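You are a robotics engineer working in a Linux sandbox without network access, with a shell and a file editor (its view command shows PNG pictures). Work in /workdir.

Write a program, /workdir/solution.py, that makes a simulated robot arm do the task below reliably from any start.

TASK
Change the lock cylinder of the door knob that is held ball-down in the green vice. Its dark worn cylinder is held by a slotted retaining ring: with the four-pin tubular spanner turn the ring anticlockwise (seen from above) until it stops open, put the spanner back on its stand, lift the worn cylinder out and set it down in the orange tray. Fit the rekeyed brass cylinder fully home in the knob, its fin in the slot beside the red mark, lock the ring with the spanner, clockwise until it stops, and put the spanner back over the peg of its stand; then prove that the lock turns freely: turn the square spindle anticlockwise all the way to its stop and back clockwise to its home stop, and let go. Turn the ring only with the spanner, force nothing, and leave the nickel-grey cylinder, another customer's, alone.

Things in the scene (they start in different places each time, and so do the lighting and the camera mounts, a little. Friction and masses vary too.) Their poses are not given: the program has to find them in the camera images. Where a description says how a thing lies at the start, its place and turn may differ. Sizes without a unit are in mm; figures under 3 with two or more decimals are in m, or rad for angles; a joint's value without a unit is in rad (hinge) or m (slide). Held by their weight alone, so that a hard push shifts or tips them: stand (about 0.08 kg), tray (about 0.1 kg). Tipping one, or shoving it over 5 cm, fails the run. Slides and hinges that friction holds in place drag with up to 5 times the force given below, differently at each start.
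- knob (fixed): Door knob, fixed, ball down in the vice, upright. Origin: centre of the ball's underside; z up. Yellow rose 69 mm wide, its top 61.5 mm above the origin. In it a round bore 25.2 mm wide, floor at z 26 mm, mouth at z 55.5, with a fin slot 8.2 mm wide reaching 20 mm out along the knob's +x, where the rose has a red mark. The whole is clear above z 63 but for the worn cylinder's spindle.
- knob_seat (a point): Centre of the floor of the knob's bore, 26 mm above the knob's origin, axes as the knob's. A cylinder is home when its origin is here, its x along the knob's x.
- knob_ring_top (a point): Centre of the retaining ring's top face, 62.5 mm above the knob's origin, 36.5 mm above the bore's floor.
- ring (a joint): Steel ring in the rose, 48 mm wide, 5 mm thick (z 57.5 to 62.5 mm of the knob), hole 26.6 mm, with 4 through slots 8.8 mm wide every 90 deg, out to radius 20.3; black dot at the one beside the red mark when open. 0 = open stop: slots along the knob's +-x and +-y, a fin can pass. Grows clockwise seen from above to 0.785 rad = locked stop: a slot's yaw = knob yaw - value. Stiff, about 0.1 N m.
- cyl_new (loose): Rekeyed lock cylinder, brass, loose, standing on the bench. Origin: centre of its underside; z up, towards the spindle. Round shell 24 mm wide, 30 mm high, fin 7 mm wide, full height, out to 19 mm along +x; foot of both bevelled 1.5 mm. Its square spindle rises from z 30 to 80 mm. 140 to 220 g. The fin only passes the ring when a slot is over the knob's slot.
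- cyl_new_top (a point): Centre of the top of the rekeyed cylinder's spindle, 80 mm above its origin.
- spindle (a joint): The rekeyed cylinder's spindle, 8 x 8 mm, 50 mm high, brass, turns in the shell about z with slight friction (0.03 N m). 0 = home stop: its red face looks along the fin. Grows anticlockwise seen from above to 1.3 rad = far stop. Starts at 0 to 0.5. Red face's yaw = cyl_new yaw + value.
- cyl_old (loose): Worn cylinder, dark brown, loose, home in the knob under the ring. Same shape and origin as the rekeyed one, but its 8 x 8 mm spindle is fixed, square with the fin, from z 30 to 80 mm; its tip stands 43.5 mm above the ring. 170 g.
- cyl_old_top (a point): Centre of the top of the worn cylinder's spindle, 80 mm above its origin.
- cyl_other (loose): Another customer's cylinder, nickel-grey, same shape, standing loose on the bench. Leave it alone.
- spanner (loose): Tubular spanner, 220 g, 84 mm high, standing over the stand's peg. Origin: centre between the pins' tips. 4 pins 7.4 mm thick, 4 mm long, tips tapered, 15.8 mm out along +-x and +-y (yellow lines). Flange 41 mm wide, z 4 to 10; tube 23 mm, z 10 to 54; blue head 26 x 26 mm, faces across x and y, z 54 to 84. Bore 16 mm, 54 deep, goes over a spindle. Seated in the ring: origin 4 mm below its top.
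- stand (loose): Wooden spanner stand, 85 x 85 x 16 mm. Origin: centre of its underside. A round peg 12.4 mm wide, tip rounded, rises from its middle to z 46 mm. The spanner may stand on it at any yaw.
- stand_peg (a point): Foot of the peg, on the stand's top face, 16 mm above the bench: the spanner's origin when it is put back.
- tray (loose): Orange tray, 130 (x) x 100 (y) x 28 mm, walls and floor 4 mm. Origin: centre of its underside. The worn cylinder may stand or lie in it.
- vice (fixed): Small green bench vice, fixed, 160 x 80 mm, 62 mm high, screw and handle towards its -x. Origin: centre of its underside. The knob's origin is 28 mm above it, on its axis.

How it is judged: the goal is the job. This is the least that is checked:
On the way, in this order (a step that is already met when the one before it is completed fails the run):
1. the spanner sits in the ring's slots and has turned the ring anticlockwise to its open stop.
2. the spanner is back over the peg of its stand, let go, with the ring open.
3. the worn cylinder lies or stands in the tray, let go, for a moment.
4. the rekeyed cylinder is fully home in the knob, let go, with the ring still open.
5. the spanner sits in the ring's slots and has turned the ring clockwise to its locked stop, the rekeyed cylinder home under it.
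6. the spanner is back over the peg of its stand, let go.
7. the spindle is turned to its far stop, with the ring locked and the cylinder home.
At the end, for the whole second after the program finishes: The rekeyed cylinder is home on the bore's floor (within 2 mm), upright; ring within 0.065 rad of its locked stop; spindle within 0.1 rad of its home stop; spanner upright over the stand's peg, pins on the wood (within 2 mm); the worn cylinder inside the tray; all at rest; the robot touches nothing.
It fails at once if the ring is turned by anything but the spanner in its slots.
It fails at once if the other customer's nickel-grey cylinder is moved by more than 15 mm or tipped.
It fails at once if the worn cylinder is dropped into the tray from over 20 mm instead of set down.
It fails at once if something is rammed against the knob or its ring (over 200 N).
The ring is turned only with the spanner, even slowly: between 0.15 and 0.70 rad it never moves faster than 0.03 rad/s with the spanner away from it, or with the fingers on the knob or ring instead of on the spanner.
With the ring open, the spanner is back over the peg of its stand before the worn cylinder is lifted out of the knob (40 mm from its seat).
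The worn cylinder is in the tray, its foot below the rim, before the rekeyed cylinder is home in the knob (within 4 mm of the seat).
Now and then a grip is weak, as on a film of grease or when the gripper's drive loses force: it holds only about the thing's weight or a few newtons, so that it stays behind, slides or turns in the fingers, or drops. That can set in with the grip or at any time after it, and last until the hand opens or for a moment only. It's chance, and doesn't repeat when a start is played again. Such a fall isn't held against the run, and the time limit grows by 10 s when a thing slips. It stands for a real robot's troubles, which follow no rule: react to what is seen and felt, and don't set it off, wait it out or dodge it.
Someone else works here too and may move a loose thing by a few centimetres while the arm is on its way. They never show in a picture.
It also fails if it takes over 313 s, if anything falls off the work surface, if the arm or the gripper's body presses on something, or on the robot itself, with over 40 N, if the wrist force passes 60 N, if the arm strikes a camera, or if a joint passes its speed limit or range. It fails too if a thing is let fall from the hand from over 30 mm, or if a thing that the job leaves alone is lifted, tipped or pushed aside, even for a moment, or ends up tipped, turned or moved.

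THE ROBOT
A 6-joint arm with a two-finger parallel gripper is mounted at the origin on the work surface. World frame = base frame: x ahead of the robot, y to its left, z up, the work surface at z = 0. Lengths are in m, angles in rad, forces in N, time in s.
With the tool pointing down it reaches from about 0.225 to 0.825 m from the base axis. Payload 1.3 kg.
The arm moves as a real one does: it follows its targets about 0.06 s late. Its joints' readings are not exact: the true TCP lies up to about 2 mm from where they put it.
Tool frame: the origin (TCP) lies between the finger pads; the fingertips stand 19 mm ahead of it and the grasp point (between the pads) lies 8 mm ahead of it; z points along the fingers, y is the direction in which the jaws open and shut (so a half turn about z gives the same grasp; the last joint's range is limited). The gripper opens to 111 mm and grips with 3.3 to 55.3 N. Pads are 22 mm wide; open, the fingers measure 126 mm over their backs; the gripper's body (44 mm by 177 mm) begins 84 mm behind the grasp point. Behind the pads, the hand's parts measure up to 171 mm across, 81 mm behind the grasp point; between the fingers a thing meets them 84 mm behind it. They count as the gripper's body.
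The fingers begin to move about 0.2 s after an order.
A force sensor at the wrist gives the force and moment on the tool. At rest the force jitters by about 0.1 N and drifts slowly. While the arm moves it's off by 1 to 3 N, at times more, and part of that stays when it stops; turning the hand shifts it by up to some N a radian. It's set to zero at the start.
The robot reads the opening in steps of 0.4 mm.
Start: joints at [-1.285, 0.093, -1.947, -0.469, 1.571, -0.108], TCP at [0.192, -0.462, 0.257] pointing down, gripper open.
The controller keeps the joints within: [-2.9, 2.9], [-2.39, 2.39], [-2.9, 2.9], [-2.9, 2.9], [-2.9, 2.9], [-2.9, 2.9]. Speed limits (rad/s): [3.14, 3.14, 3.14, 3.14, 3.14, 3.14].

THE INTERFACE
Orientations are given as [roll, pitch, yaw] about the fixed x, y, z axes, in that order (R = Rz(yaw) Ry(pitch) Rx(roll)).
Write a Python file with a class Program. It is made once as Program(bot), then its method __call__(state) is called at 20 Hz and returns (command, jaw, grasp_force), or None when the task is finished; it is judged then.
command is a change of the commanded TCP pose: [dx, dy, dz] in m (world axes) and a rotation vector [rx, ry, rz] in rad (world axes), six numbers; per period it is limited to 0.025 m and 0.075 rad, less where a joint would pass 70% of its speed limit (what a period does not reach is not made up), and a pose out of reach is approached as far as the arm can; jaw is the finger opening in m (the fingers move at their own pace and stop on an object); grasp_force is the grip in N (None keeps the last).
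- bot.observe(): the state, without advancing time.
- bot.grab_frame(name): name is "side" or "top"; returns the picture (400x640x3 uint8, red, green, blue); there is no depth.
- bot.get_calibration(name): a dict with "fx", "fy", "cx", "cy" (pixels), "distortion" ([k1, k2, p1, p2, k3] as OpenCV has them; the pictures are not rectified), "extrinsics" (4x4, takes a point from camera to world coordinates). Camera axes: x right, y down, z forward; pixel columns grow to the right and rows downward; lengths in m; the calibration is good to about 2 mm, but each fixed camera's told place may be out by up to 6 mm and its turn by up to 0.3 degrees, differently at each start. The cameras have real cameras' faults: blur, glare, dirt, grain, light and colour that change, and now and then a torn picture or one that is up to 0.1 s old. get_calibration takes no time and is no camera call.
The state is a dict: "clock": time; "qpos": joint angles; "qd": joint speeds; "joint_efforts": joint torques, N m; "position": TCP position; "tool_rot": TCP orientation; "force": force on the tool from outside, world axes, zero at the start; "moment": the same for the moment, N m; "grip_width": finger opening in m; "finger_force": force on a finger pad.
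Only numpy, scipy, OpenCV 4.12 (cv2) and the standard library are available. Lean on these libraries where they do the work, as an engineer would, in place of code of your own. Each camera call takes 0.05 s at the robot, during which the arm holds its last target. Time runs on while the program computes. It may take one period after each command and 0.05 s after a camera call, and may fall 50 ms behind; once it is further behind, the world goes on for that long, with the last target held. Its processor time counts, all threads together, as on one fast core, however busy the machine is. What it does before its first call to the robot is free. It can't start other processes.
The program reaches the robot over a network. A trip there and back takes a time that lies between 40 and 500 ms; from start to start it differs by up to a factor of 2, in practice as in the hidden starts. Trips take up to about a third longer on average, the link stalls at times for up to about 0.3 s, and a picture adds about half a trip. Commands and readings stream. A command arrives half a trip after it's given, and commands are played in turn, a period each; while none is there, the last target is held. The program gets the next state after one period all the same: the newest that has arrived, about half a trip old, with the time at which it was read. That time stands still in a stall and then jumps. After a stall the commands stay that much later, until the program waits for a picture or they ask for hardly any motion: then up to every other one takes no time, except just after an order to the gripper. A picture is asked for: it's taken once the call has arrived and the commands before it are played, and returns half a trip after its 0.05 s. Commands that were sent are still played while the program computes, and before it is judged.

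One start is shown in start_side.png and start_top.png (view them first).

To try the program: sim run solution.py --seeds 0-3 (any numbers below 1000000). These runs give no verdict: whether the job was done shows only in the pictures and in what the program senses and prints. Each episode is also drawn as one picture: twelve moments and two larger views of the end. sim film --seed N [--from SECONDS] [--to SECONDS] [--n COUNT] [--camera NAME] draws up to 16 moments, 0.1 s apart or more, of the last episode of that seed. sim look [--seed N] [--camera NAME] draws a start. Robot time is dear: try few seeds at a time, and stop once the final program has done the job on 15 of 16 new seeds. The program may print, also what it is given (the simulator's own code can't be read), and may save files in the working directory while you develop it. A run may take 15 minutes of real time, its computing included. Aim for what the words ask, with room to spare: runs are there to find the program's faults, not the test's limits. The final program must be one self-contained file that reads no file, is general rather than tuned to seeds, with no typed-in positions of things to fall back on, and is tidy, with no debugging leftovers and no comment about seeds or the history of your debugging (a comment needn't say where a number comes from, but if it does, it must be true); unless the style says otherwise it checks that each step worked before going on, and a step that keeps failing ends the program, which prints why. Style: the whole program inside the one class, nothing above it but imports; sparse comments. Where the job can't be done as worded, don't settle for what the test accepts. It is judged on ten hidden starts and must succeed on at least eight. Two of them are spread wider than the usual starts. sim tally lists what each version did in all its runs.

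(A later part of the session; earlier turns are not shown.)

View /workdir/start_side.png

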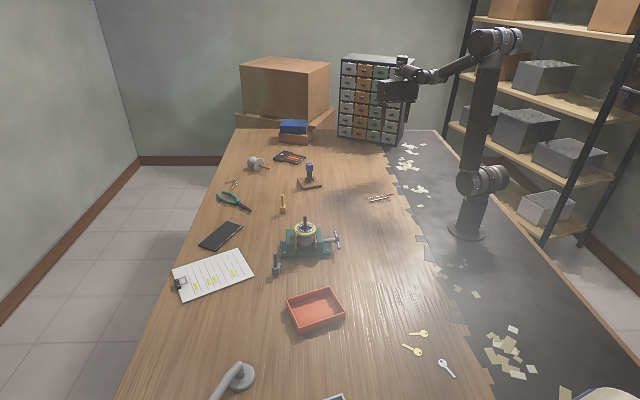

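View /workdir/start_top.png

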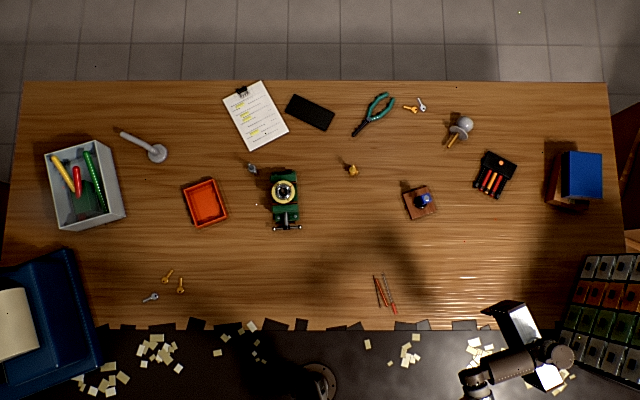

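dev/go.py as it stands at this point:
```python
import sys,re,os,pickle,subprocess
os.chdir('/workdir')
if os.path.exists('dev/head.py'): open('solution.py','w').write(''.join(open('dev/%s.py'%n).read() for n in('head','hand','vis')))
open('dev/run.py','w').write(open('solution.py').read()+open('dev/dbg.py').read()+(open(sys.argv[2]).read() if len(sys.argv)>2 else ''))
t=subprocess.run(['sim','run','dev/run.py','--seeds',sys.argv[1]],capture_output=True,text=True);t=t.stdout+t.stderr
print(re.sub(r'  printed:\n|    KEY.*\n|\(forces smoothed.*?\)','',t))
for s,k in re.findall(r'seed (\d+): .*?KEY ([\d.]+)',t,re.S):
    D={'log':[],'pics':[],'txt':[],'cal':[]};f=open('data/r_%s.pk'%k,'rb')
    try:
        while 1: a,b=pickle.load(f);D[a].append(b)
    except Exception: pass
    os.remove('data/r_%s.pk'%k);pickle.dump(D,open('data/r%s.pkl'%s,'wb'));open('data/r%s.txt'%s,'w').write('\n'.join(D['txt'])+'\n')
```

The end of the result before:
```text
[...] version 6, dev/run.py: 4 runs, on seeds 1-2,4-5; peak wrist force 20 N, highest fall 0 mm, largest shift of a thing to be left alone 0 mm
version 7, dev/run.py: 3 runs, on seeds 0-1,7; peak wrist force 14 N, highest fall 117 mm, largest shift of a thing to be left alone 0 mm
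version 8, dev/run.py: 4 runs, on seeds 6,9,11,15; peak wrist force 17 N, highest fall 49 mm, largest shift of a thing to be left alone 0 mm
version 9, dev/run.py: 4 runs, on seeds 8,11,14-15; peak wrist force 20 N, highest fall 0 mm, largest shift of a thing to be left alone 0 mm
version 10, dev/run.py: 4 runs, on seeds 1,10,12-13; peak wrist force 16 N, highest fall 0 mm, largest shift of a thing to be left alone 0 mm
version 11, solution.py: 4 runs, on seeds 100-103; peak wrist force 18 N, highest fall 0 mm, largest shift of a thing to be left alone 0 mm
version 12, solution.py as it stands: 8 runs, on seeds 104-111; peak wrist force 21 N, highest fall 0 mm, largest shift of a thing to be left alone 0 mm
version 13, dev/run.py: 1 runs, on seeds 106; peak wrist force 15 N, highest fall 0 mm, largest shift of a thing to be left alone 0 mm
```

```bash
cd /workdir && cat data/r106.txt | cut -c1-220; grep -h turn_to_stop data/r*.txt | cut -c1-200
```

```text
   2.7 identify(knob) -> S([0.5726 0.0076] z0.000 q2.8 yaw 9.00 t[0.5714 0.0068 0.2434] q2.1 s[0.5745 0.0111 0.0018] q1.8) | o246.9 e[ -1.1   4.3 -10.1] y-1.178 w111.2 L[-0.47  0.  ]
   2.7 survey() -> None | o246.9 e[ -1.1   4.3 -10.1] y-1.178 w111.2 L[-0.47  0.  ]
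  10.6 close_jaws(7.0000) -> None | o117.8 e[-0.8  0.7 -0.2] y1.154 w8.1 L[0.74 0.02]
  12.3 close_jaws(45.0000) -> None | o117.6 e[-0.2 -0.4 -0.4] y1.151 w7.7 L[ 1.43 -0.01]
  12.6 pinch(worn [0.5726 0.0076] 0.0540 True) -> [0.5715 0.0081] | o54.0 e[-0.1 -0.3 -0.4] y1.151 w7.7 L[ 1.42 -0.01]
  16.0 close_jaws(7.0000) -> None | o118.3 e[-0.2  2.6  0.3] y-0.419 w8.1 L[-0.    0.01]
  17.6 close_jaws(45.0000) -> None | o119.6 e[-0.3  0.1  1.6] y-0.419 w7.7 L[-0.09  0.01]
  17.9 pinch(worn [0.5715 0.0081] 0.0540 True) -> [0.5729 0.0111] | o54.0 e[-0.2  0.1  1.6] y-0.419 w7.7 L[-0.54  0.01]
  19.4 identify(spanner 0.0160) -> S([ 0.5628 -0.2378] z0.016 q2.3 yaw 9.00 t[ 0.5627 -0.2372  1.1645] q1.7 s[ 0.5628 -0.2428  1.2263] q1.5) | o154.5 e[  1.    0.8 -55.5] y-0.418 w57.9 L[0.56 0.01]
  19.4 best_yaw() -> 1.2217 | o154.5 e[  1.    0.8 -55.5] y-0.418 w57.9 L[0.56 0.01]
  19.4 identify(brass 0.0000) -> S([0.6394 0.2942] z0.000 q2.5 yaw 9.00 s[0.6394 0.2943 4.7203] q2.2 t[0.6393 0.2939 1.1408] q1.2) | o154.5 e[  1.    0.8 -55.5] y-0.418 w57.9 L[0.56 0.01]
  19.4 identify(brass 0.0000 [0.6444 0.2942]) -> S([0.6395 0.2941] z0.000 q2.5 yaw 9.00 s[0.6395 0.2943 4.7188] q2.2 t[0.6391 0.2936 1.1475] q1.3) | o154.5 e[  1.    0.8 -55.5] y-0.418 w57.9 L[0.56 0.01]
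  19.4 identify(brass 0.0000 [0.6394 0.2992]) -> S([0.6393 0.2941] z0.000 q2.5 yaw 9.00 s[0.6393 0.2943 4.6902] q2.2 t[0.6393 0.2936 1.1865] q1.2) | o154.5 e[  1.    0.8 -55.5] y-0.418 w57.9 L[0.56 0.01]
  19.4 identify(brass 0.0000 [0.6344 0.2942]) -> S([0.6394 0.2941] z0.000 q2.5 yaw 9.00 s[0.6394 0.2943 4.7182] q2.2 t[0.6392 0.2936 1.1475] q1.2) | o154.5 e[  1.    0.8 -55.5] y-0.418 w57.9 L[0.56 0.01]
  19.4 identify(brass 0.0000 [0.6394 0.2892]) -> S([0.6394 0.294 ] z0.000 q2.6 yaw 9.00 s[0.6394 0.2941 4.7196] q2.2 t[0.6393 0.2936 1.1172] q1.3) | o154.5 e[  1.    0.8 -55.5] y-0.418 w57.9 L[0.56 0.01]
  19.4 best_yaw() -> 1.2217 | o154.5 e[  1.    0.8 -55.5] y-0.418 w57.9 L[0.56 0.01]
  19.4 identify(tray 0.0000) -> S([0.5888 0.1778] z0.000 q2.6 yaw 9.00 t[0.5893 0.1776 2.6895] q1.9 s[0.5884 0.1784 2.6898] q1.8) | o154.5 e[  1.    0.8 -55.5] y-0.418 w57.9 L[0.56 0.01]
  19.4 best_yaw() -> 2.7053 | o154.5 e[  1.    0.8 -55.5] y-0.418 w57.9 L[0.56 0.01]
  19.4 feel_knob() -> None | o154.5 e[  1.    0.8 -55.5] y-0.418 w57.9 L[0.56 0.01]
  24.2 identify(spanner 0.0160 [ 0.5628 -0.2378]) -> S([ 0.5631 -0.243 ] z0.016 q1.5 yaw 9.00 s[ 0.5631 -0.243   1.2714] q1.5) | o146.6 e[0.  0.5 0.6] y-0.418 w57.9 L[0.32 0.01]
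  29.6 close_jaws(45.0000) -> None | o90.4 e[-0.1  0.5  0.4] y-1.918 w26.2 L[0.38 0.  ]
  29.8 pinch(spanner [ 0.5628 -0.2378] 0.0160 False) -> [ 0.5626 -0.2378] | o16.0 e[0.1 0.4 0.4] y-1.918 w26.2 L[ 0.43 -0.  ]
  34.3 close_jaws(45.0000) -> None | o90.0 e[-0.4  0.4 -0. ] y-0.350 w25.9 L[0.31 0.01]
  36.0 close_jaws(45.0000) -> None | o90.0 e[-0.5 -0.   0. ] y-0.350 w25.9 L[0.47 0.02]
  36.2 pinch(spanner [ 0.5626 -0.2378] 0.0160 False) -> [ 0.5626 -0.2377] | o16.0 e[-0.4  0.2  0. ] y-0.350 w25.9 L[0.46 0.01]
  38.1 draw_out(0.1540) -> None | o154.7 e[-0.8  0.5  0.7] y-0.349 w25.9 L[-1.27  0.01]
  45.9 set_down(0.0905 0.0865) -> 0.0866 | o86.6 e[ 0.3  0.3 -0. ] y0.571 w25.9 L[9.67 0.08]
  51.3 turn_to_stop(1 0.6455 0.2500 0.7500) -> (True, np.float64(1.235642308203023)) | o86.5 e[-0.  -0.1 -0.1] y1.239 w25.9 L[13.43 -0.42]
  51.5 turn_ring(1) -> None | o86.5 e[-0.1 -0.2 -0.1] y1.249 w25.9 L[13.8  -0.55]
  53.2 draw_out(0.1540) -> None | o154.9 e[-0.3  0.1  0.9] y1.169 w25.9 L[ 0.2  -0.01]
  56.0 identify(stand 0.0000 [ 0.5626 -0.2377]) -> S([ 0.5625 -0.2393] z0.000 q1.0 yaw 9.00 s[ 0.5625 -0.2393  0.1915] q1.0) | o73.7 e[-0.1  0.3  0.7] y1.171 w25.9 L[ 0.16 -0.03]
  60.7 set_down(0.0160) -> 0.0159 | o15.9 e[ 1.1 -0.5 -0.1] y1.170 w25.9 L[8.54 0.01]
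  63.4 identify(spanner 0.0160 [ 0.5626 -0.2377]) -> S([ 0.5636 -0.2399] z0.016 q1.7 yaw 9.00 s[ 0.5635 -0.2406  1.2333] q1.6 t[ 0.5641 -0.2394  1.2991] q0.7) | o211.5 e[-0.2  0.6  1.5] y1.171 w59.8 L[ 2.49 -0.  ]
  63.4 stow_spanner() -> None | o211.5 e[-0.2  0.6  1.5] y1.171 w59.8 L[ 2.49 -0.  ]
  70.0 close_jaws(45.0000) -> None | o118.4 e[-0.2  0.   0.4] y-0.419 w7.7 L[0.33 0.01]
  70.2 pinch(worn [0.5729 0.0111] 0.0540) -> [0.5728 0.0111] | o54.0 e[-0.2  0.1  0.4] y-0.419 w7.7 L[0.34 0.01]
  73.1 draw_out(0.1255) -> None | o127.1 e[0.2 0.5 1.6] y-0.418 w7.7 L[-1.79  0.  ]
  75.6 identify(tray 0.0000 [0.5888 0.1781]) -> S([0.5883 0.1798] z0.000 q1.4 yaw 9.00 s[0.5883 0.1798 2.6921] q1.4) | o73.3 e[-0.1  0.2  0.3] y-0.419 w7.7 L[-1.09  0.  ]
  80.4 set_down(0.0040) -> 0.0038 | o3.8 e[ 1.4  0.5 -0. ] y-0.419 w7.7 L[8.54 0.02]
  81.9 remove_worn() -> None | o166.4 e[ -0.8  -0.  -43.6] y-0.419 w41.7 L[1.81 0.  ]
  84.4 identify(brass 0.0000 [0.6393 0.2946]) -> S([0.6388 0.2954] z0.000 q2.6 yaw 9.00 s[0.6392 0.2952 4.7117] q2.3 t[0.6354 0.2958 4.8334] q1.1) | o131.0 e[0.  0.2 1. ] y-0.419 w41.7 L[ 1.86 -0.01]
 119.0 turn_to_stop(1 0.7241 0.2500 0.7500) -> (True, np.float64(1.0407114920225837)) | o85.9 e[-0.1 -0.3 -0.1] y1.042 w25.9 L[11.62 -0.76]
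 213.0 turn_to_stop(-1 0.8703 0.2500 0.7500) -> (True, np.float64(-1.5080132455647444)) | o86.4 e[-0.2  1.9  0. ] y-1.510 w25.9 L[9.92 0.73]
 239.5 turn_to_stop(1 0.9493 0.1000 0.2500) -> (True, np.float64(0.7894060149095352)) | o54.1 e[-0.1 -0.5  0.4] y0.792 w7.7 L[-1.77 -0.14]
 246.8 turn_to_stop(-1 1.4800 0.1000 0.2500) -> (True, np.float64(-0.7209213688856462)) | o54.0 e[-0.5  0.4  0.3] y-0.726 w7.7 L[1.86 0.16]
  50.2 turn_to_stop(1 0.7138 0.2500 0.7500) -> (True, np.float64(-0.04884619747170757)) | o86.5 e[ 0.8 -0.5 -0.1] y-0.047 w25.9 L[ 8.84 -0.5 ]
 136.7 turn_to_stop(-1 0.8607 0.2500 0.7500) -> (True, np.float64(-1.0058161330800974)) | o86.5 e[0.6 1.1 0. ] y-1.008 w25.9 L[10.01  0.51]
 161.8 turn_to_stop(1 1.0000 0.1000 0.2500) -> (True, np.float64(1.307202682586632)) | o54.1 e[ 0.1 -1.2  0.5] y1.309 w7.7 L[-3.56 -0.22]
 169.3 turn_to_stop(-1 1.4800 0.1000 0.2500) -> (True, np.float64(-0.23298728900039994)) | o54.0 e[-0.2  1.   0.4] y-0.233 w7.7 L[-0.44  0.23]
  65.3 turn_to_stop(1 0.7066 0.2500 0.7500) -> (True, np.float64(0.2962571826428834)) | o86.7 e[1.7 0.3 0. ] y0.298 w25.9 L[ 6.12 -0.43]
 177.3 turn_to_stop(-1 0.8660 0.2500 0.7500) -> (True, np.float64(-0.6540099696160605)) | o86.6 e[ 0.8 -0.1 -0.1] y-0.656 w25.9 L[9.79 0.4 ]
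 205.2 turn_to_stop(1 0.7988 0.1000 0.2500) -> (True, np.float64(0.09613801712269764)) | o54.0 e[-0.3 -0.4  0.4] y0.098 w7.7 L[ 2.44 -0.17]
 212.6 turn_to_stop(-1 1.4800 0.1000 0.2500) -> (True, np.float64(-1.4292181324909718)) | o54.0 e[-0.2  0.8  0.4] y-1.432 w7.7 L[2.1  0.16]
  51.3 turn_to_stop(1 0.6455 0.2500 0.7500) -> (True, np.float64(1.235642308203023)) | o86.5 e[-0.  -0.1 -0.1] y1.239 w25.9 L[13.43 -0.42]
  50.7 turn_to_stop(1 0.7931 0.2500 0.7500) -> (True, np.float64(0.44654087934886544)) | o86.4 e[ 0.9  0.5 -0.1] y0.448 w25.9 L[13.71 -0.76]
 148.4 turn_to_stop(-1 0.8616 0.2500 0.7500) -> (True, np.float64(-0.5507913138472734)) | o86.5 e[ 0.7  1.7 -0. ] y-0.553 w25.9 L[13.76  0.75]
 178.9 turn_to_stop(1 1.2509 0.1000 0.2500) -> (True, np.float64(1.7018301660969084)) | o54.1 e[0.4 0.2 0.5] y1.704 w7.7 L[-2.83 -0.26]
 186.7 turn_to_stop(-1 1.4800 0.1000 0.2500) -> (True, np.float64(0.15652892118042705)) | o54.1 e[-0.3 -0.2  0.5] y0.154 w7.7 L[-0.51  0.25]
  79.8 turn_to_stop(1 0.6229 0.2500 0.7500) -> (True, np.float64(0.4804409147614491)) | o86.7 e[-0.  -0.9 -0.1] y0.480 w25.9 L[10.3  -0.51]
 201.1 turn_to_stop(-1 0.8600 0.2500 0.7500) -> (True, np.float64(-0.4737888710917374)) | o86.3 e[-0.4 -0.  -0.1] y-0.474 w25.9 L[12.4   0.47]
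 230.3 turn_to_stop(1 1.1071 0.1000 0.2500) -> (True, np.float64(1.8600323932458045)) | o54.0 e[-0.2  0.   0.3] y1.862 w7.7 L[ 1.03 -0.16]
 237.6 turn_to_stop(-1 1.4800 0.1000 0.2500) -> (True, np.float64(0.3511956411047387)) | o54.1 e[ 0.1 -0.8  0.4] y0.348 w7.7 L[-0.32  0.15]
  50.6 turn_to_stop(1 0.7275 0.2500 0.7500) -> (True, np.float64(-0.14649938529371082)) | o86.4 e[-0.2  0.1 -0.1] y-0.145 w25.9 L[10.82 -0.67]
 170.7 turn_to_stop(-1 0.8261 0.2500 0.7500) -> (True, np.float64(-1.1404442891956794)) | o87.4 e[-0.1  0.1  0.7] y-1.146 w25.9 L[-0.85  0.66]
 196.3 turn_to_stop(1 1.1452 0.1000 0.2500) -> (True, np.float64(1.1877832579258352)) | o54.0 e[-0.2  0.6  0.4] y1.190 w7.7 L[ 0.64 -0.23]
 204.4 turn_to_stop(-1 1.4800 0.1000 0.2500) -> (True, np.float64(-0.3648163277577393)) | o54.0 e[-0.3 -0.6  0.4] y-0.367 w7.7 L[0.27 0.28]
  46.2 turn_to_stop(1 0.7827 0.2500 0.7500) -> (True, np.float64(0.23114236611730127)) | o86.3 e[-0.  -0.1 -0.1] y0.233 w25.9 L[13.49 -0.67]
 132.6 turn_to_stop(-1 0.8520 0.2500 0.7500) -> (True, np.float64(-0.7423661857850297)) | o86.4 e[-0.8  0.9 -0.1] y-0.745 w25.9 L[11.54  0.65]
 158.7 turn_to_stop(1 0.9514 0.1000 0.2500) -> (True, np.float64(1.46632125681269)) | o54.0 e[0.  0.1 0.3] y1.471 w7.7 L[-1.14 -0.17]
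 165.8 turn_to_stop(-1 1.4800 0.1000 0.2500) -> (True, np.float64(-0.048133343286077185)) | o53.9 e[-0.6 -0.1  0.2] y-0.051 w7.7 L[3.31 0.15]
  50.9 turn_to_stop(1 0.5685 0.2500 0.7500) -> (True, np.float64(0.2274098491203645)) | o86.6 e[ 0.7  0.1 -0.1] y0.229 w25.9 L[14.57 -0.76]
 148.5 turn_to_stop(-1 0.8591 0.2500 0.7500) -> (True, np.float64(-0.7510957658497106)) | o86.6 e[ 0.5  0.9 -0.1] y-0.753 w25.9 L[13.51  0.78]
 174.3 turn_to_stop(1 1.0998 0.1000 0.2500) -> (True, np.float64(1.5767092843091721)) | o54.1 e[ 0.2 -0.3  0.5] y1.579 w7.7 L[-2.61 -0.16]
 181.4 turn_to_stop(-1 1.4800 0.1000 0.2500) -> (True, np.float64(0.061785471723624336)) | o54.1 e[0.  0.6 0.5] y0.060 w7.7 L[-1.89  0.17]
  51.9 turn_to_stop(1 0.8263 0.2500 0.7500) -> (True, np.float64(0.010732202609381)) | o86.6 e[-0.  -0.4 -0.1] y0.013 w25.9 L[17.22 -0.5 ]
 144.6 turn_to_stop(-1 0.8377 0.2500 0.7500) -> (True, np.float64(-0.9409970136923457)) | o86.6 e[-0.4  0.6 -0.2] y-0.943 w25.9 L[15.6   0.49]
 175.7 turn_to_stop(1 0.9587 0.1000 0.2500) -> (True, np.float64(1.4007604711054127)) | o54.0 e[-0.2  0.1  0.4] y1.404 w7.7 L[ 1.24 -0.2 ]
 183.2 turn_to_stop(-1 1.4800 0.1000 0.2500) -> (True, np.float64(-0.13495443708338972)) | o54.0 e[-0.3 -0.8  0.5] y-0.137 w7.7 L[0.97 0.21]
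  50.3 turn_to_stop(1 0.7338 0.2500 0.7500) -> (np.True_, np.float64(1.1538970032983726)) | o86.9 e[-0.6  0.5 -0.3] y1.165 w25.9 L[-2.37 -0.56]
 162.1 turn_to_stop(-1 0.8192 0.2500 0.7500) -> (np.True_, np.float64(-1.3740175512202688)) | o88.0 e[-0.7  1.1 -0. ] y-1.384 w25.9 L[-0.73  0.47]
 191.2 turn_to_stop(1 1.1421 0.1000 0.2500) -> (np.True_, np.float64(0.9994361343689602)) | o53.9 e[-0.6  1.3  0.3] y1.013 w7.7 L[ 5.99 -0.24]
 200.8 turn_to_stop(-1 1.3800 0.1000 0.2500) -> (np.True_, np.float64(-0.5382581460607296)) | o54.1 e[-0.8 -0.9  0.4] y-0.552 w7.7 L[-1.45  0.08]
  47.8 turn_to_stop(1 0.7152 0.2500 0.7500) -> (True, np.float64(0.7556289975650468)) | o86.6 e[ 1.4  0.2 -0.1] y0.757 w25.9 L[ 9.53 -0.63]
 135.1 turn_to_stop(-1 0.8504 0.2500 0.7500) -> (True, np.float64(-0.2073482196175622)) | o86.6 e[ 0.6  0.8 -0.1] y-0.209 w25.9 L[14.79  0.6 ]
 164.0 turn_to_stop(1 0.9510 0.1000 0.2500) -> (True, np.float64(0.7083605701956973)) | o54.0 e[-0.2 -0.6  0.4] y0.712 w8.1 L[ 3.74 -0.14]
 171.3 turn_to_stop(-1 1.4800 0.1000 0.2500) -> (True, np.float64(-0.8264670829017431)) | o54.0 e[0.  0.4 0.4] y-0.829 w7.7 L[0.45 0.14]
  50.1 turn_to_stop(1 0.7373 0.2500 0.7500) -> (True, np.float64(0.15711340678125518)) | o86.4 e[ 0.6 -0.4 -0.1] y0.157 w25.9 L[13.73 -0.67]
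 159.7 turn_to_stop(-1 0.8162 0.2500 0.7500) -> (True, np.float64(-0.8163961798338525)) | o86.5 e[ 0.5  0.6 -0.1] y-0.818 w25.9 L[11.87  0.67]
 185.9 turn_to_stop(1 1.2502 0.1000 0.2500) -> (True, np.float64(1.5150588549793804)) | o54.2 e[ 0.2 -0.2  0.5] y1.517 w7.7 L[-3.66 -0.21]
 193.4 turn_to_stop(-1 1.4800 0.1000 0.2500) -> (True, np.float64(-0.008790434456129793)) | o54.1 e[-0.2 -0.3  0.4] y-0.011 w7.7 L[-1.    0.21]
  46.9 turn_to_stop(1 0.7876 0.2500 0.7500) -> (True, np.float64(0.45079038389843923)) | o86.3 e[ 0.5  0.3 -0.1] y0.453 w25.9 L[13.84 -0.56]
 203.8 turn_to_stop(-1 0.8541 0.2500 0.7500) -> (True, np.float64(-0.5049793143321486)) | o86.4 e[ 0.9  0.9 -0.1] y-0.508 w25.9 L[12.48  0.57]
 228.3 turn_to_stop(1 0.9493 0.1000 0.2500) -> (True, np.float64(1.848288319588682)) | o54.2 e[ 0.2 -0.6  0.6] y1.850 w7.7 L[-4.81 -0.18]
 235.3 turn_to_stop(-1 1.4800 0.1000 0.2500) -> (True, np.float64(0.3326291861032861)) | o54.0 e[-0.2  0.8  0.4] y0.330 w7.7 L[0.67 0.17]
  50.0 turn_to_stop(1 0.5305 0.2500 0.7500) -> (True, np.float64(0.25749635590707365)) | o86.4 e[ 0.3  0.7 -0.1] y0.259 w25.9 L[ 9.89 -0.64]
 205.6 turn_to_stop(-1 0.8567 0.2500 0.7500) -> (True, np.float64(-0.7164074226545456)) | o86.4 e[-0.3  1.4 -0.1] y-0.718 w25.9 L[10.74  0.58]
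 231.8 turn_to_stop(1 0.9511 0.1000 0.2500) -> (True, np.float64(1.5885238362455405)) | o54.1 e[0.4 0.2 0.5] y1.591 w7.7 L[-1.49 -0.18]
 239.2 turn_to_stop(-1 1.4800 0.1000 0.2500) -> (True, np.float64(0.06675133827858568)) | o54.0 e[-0.4 -0.2  0.3] y0.064 w7.7 L[3.65 0.22]
  51.1 turn_to_stop(1 0.5862 0.2500 0.7500) -> (True, np.float64(1.1422290734347356)) | o86.7 e[ 0.5  1.9 -0.1] y1.145 w25.9 L[16.16 -0.66]
 149.1 turn_to_stop(-1 0.8597 0.2500 0.7500) -> (True, np.float64(-1.3987813459683305)) | o86.6 e[-0.2 -0.1 -0.2] y-1.401 w25.9 L[19.66  0.65]
 176.6 turn_to_stop(1 1.1515 0.1000 0.2500) -> (True, np.float64(1.0094752255199984)) | o53.9 e[-0.3  0.7  0.3] y1.012 w7.7 L[ 3.09 -0.21]
 184.4 turn_to_stop(-1 1.4800 0.1000 0.2500) -> (True, np.float64(-0.5409717825504905)) | o54.3 e[-0.1  0.5  0.7] y-0.545 w7.7 L[-1.2  0.2]
  54.3 turn_to_stop(1 0.7922 0.2500 0.7500) -> (True, np.float64(1.4563125235889618)) | o86.4 e[ 0.2 -0.3 -0.2] y1.459 w26.2 L[15.48 -0.59]
 181.1 turn_to_stop(-1 0.8608 0.2500 0.7500) -> (True, np.float64(-1.1162744333853147)) | o85.4 e[-0.   0.5 -0.2] y-1.118 w25.9 L[12.85  0.57]
 209.2 turn_to_stop(1 1.1043 0.1000 0.2500) -> (True, np.float64(1.2938255694023637)) | o54.0 e[-0.2  0.7  0.4] y1.296 w7.7 L[-0.68 -0.18]
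 216.6 turn_to_stop(-1 1.4800 0.1000 0.2500) -> (True, np.float64(-0.23546290180782598)) | o54.1 e[-0.  -0.8  0.5] y-0.237 w7.7 L[0.02 0.18]
```

```bash
cd /workdir && cat > dev/inj.py <<'E'


_Q = Program
class Program(_Q):
    weak = False; n = 0
    def __call__(s, st):
        if st['clock'] > 135: return None
        r = super().__call__(st)
        if s.jaw > 0: s.weak = False
        return r and (r[0], r[1], 10.0 if s.weak else r[2])
    def turn_to_stop(s, *a):
        s.n += 1; s.weak = s.n == 1
        return (yield from super().turn_to_stop(*a))
E
python3 dev/go.py 106 dev/inj.py; awk '$1>44' data/r106.txt | cut -c1-200
```

```text
seed 106: ran (136.62 s, 2.21 s of it while the program computed)
  peaks : {'wrist_N': 12.29, 'joint_speed': 0.52}
seed 106 drawn, picture: /workdir/pics/film_55_106.png
1 run

  49.6 turn_to_stop(1 0.6452 0.2500 0.7500) -> (True, np.float64(1.2504766987801295)) | o86.5 e[ 0.1  0.1 -0.1] y1.253 w26.2 L[11.47 -0.37]
  49.9 turn_ring(1) -> None | o86.5 e[ 0.1  0.2 -0.1] y1.266 w26.2 L[11.18 -0.39]
  52.7 close_jaws(45.0000) -> None | o159.3 e[-1.7 -0.6 -1.3] y1.180 w25.9 L[-6.29 -0.01]
  54.4 close_jaws(45.0000) -> None | o161.2 e[ 0.1 -0.5  0.6] y1.184 w25.9 L[-5.8  -0.02]
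  54.6 pinch(spanner [0.5729 0.0109] 0.0870) -> [0.5715 0.0115] | o87.0 e[-0.2 -0.4  0.6] y1.184 w25.9 L[-5.16 -0.03]
  56.2 draw_out(0.1540) -> None | o154.5 e[-0.7  0.7  0.5] y1.187 w25.9 L[-7.37 -0.  ]
  59.1 identify(stand 0.0000 [ 0.5627 -0.2374]) -> S([ 0.5621 -0.2387] z0.000 q1.0 yaw 9.00 s[ 0.5621 -0.2387  0.1828] q1.0) | o73.6 e[-0.1  0.4  0.6] y1.185 w25.9 L[-7.48  0.01]
  63.6 set_down(0.0160) -> 0.0162 | o16.2 e[ 1.1 -0.5 -0.1] y1.186 w25.9 L[9.33 0.  ]
  66.4 identify(spanner 0.0160 [ 0.5627 -0.2374]) -> S([ 0.5634 -0.2396] z0.016 q1.7 yaw 9.00 s[ 0.5632 -0.2405  1.1641] q1.6 t[ 0.564  -0.2389  1.2244] q0.7) | o211.6 e[-0.3  0.2  1.6] y1.185 w59.8 L
  66.4 stow_spanner() -> None | o211.6 e[-0.3  0.2  1.6] y1.185 w59.8 L[2.06 0.  ]
  72.9 close_jaws(45.0000) -> None | o118.4 e[-0.2  0.2  0.4] y-0.419 w7.7 L[-0.08 -0.01]
  73.2 pinch(worn [0.5729 0.0109] 0.0540) -> [0.5729 0.011 ] | o54.0 e[-0.2  0.1  0.4] y-0.419 w7.7 L[-0.12 -0.01]
  76.0 draw_out(0.1255) -> None | o126.4 e[-0.3  0.4  0.9] y-0.419 w7.7 L[-1.49 -0.01]
  78.4 identify(tray 0.0000 [0.5888 0.178 ]) -> S([0.5879 0.1796] z0.000 q1.4 yaw 9.00 s[0.5879 0.1796 2.6956] q1.4) | o73.3 e[-0.2  0.6  0.3] y-0.418 w7.7 L[-1.15 -0.01]
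  83.1 set_down(0.0040) -> 0.0038 | o3.8 e[ 1.5  0.3 -0. ] y-0.419 w7.7 L[ 8.4 -0. ]
  84.7 remove_worn() -> None | o164.6 e[ -0.9   0.4 -45.4] y-0.418 w41.7 L[ 0.26 -0.  ]
  87.2 identify(brass 0.0000 [0.6392 0.2945]) -> S([0.6387 0.2953] z0.000 q2.5 yaw 9.00 s[0.6393 0.2952 4.699 ] q2.3 t[0.6328 0.295  1.5905] q1.0) | o131.0 e[ 0.4 -0.5  1. ] y-0.420 w41.7 L[1.58 0.  ]
  92.1 close_jaws(45.0000) -> None | o64.3 e[-0.4  0.7  0.3] y-0.103 w7.7 L[ 0.05 -0.  ]
  92.4 pinch(brass [0.6392 0.2945] 0.0000 False) -> [0.6393 0.2952] | o-0.0 e[-0.5 -0.   0.3] y-0.103 w7.7 L[0.11 0.  ]
  96.0 close_jaws(45.0000) -> None | o63.9 e[-0.6  0.5 -0.1] y-1.670 w7.7 L[-0.13 -0.01]
  96.2 pinch(brass [0.6393 0.2952] 0.0000 False) -> [0.6387 0.2953] | o0.0 e[ 0.1  0.5 -0.1] y-1.669 w7.7 L[-0.2  -0.02]
  98.0 draw_out(0.1255) -> None | o126.4 e[-0.7  0.2  0.9] y-1.669 w7.7 L[-2.29 -0.01]
 109.5 set_down(0.0905 0.0835 0.0540) -> 0.0542 | o54.2 e[ 0.1  0.6 -0.1] y1.643 w7.7 L[ 9.57 -0.08]
 111.0 fit_rekeyed() -> None | o162.8 e[ -0.3   0.2 -47.2] y1.642 w57.9 L[ 1.94 -0.01]
 113.7 identify(spanner 0.0160 [ 0.5627 -0.2374]) -> S([ 0.5642 -0.2415] z0.016 q1.5 yaw 9.00 s[ 0.5642 -0.2415  1.3123] q1.5) | o146.8 e[0.1 0.3 0.8] y1.601 w57.9 L[ 1.89 -0.01]
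 121.3 close_jaws(45.0000) -> None | o90.5 e[-0.   0.3  0.5] y-1.956 w25.9 L[0.21 0.  ]
 121.6 pinch(spanner [ 0.5627 -0.2374] 0.0160 False) -> [ 0.5626 -0.2374] | o16.0 e[0.1 0.3 0.5] y-1.956 w25.9 L[ 0.18 -0.  ]
 125.1 close_jaws(45.0000) -> None | o90.4 e[-0.1  0.2  0.4] y-0.385 w25.9 L[-0.03  0.03]
 125.3 pinch(spanner [ 0.5626 -0.2374] 0.0160 False) -> [ 0.5626 -0.2373] | o16.0 e[-0.1  0.1  0.4] y-0.385 w25.9 L[-0.01  0.03]
 130.1 close_jaws(45.0000) -> None | o90.1 e[-0.5  0.3  0.1] y-1.957 w25.9 L[-0.22 -0.03]
 130.3 pinch(spanner [ 0.5626 -0.2373] 0.0160 False) -> [ 0.562 -0.237] | o16.0 e[0.1 0.1 0.1] y-1.957 w25.9 L[-0.18 -0.02]
 133.8 close_jaws(45.0000) -> None | o90.1 e[-0.5  0.5  0.1] y-0.385 w25.9 L[-0.62  0.  ]
 134.0 pinch(spanner [ 0.562 -0.237] 0.0160 False) -> [ 0.5621 -0.2368] | o16.0 e[-0.6  0.3  0.1] y-0.385 w25.9 L[-0.67 -0.  ]
```

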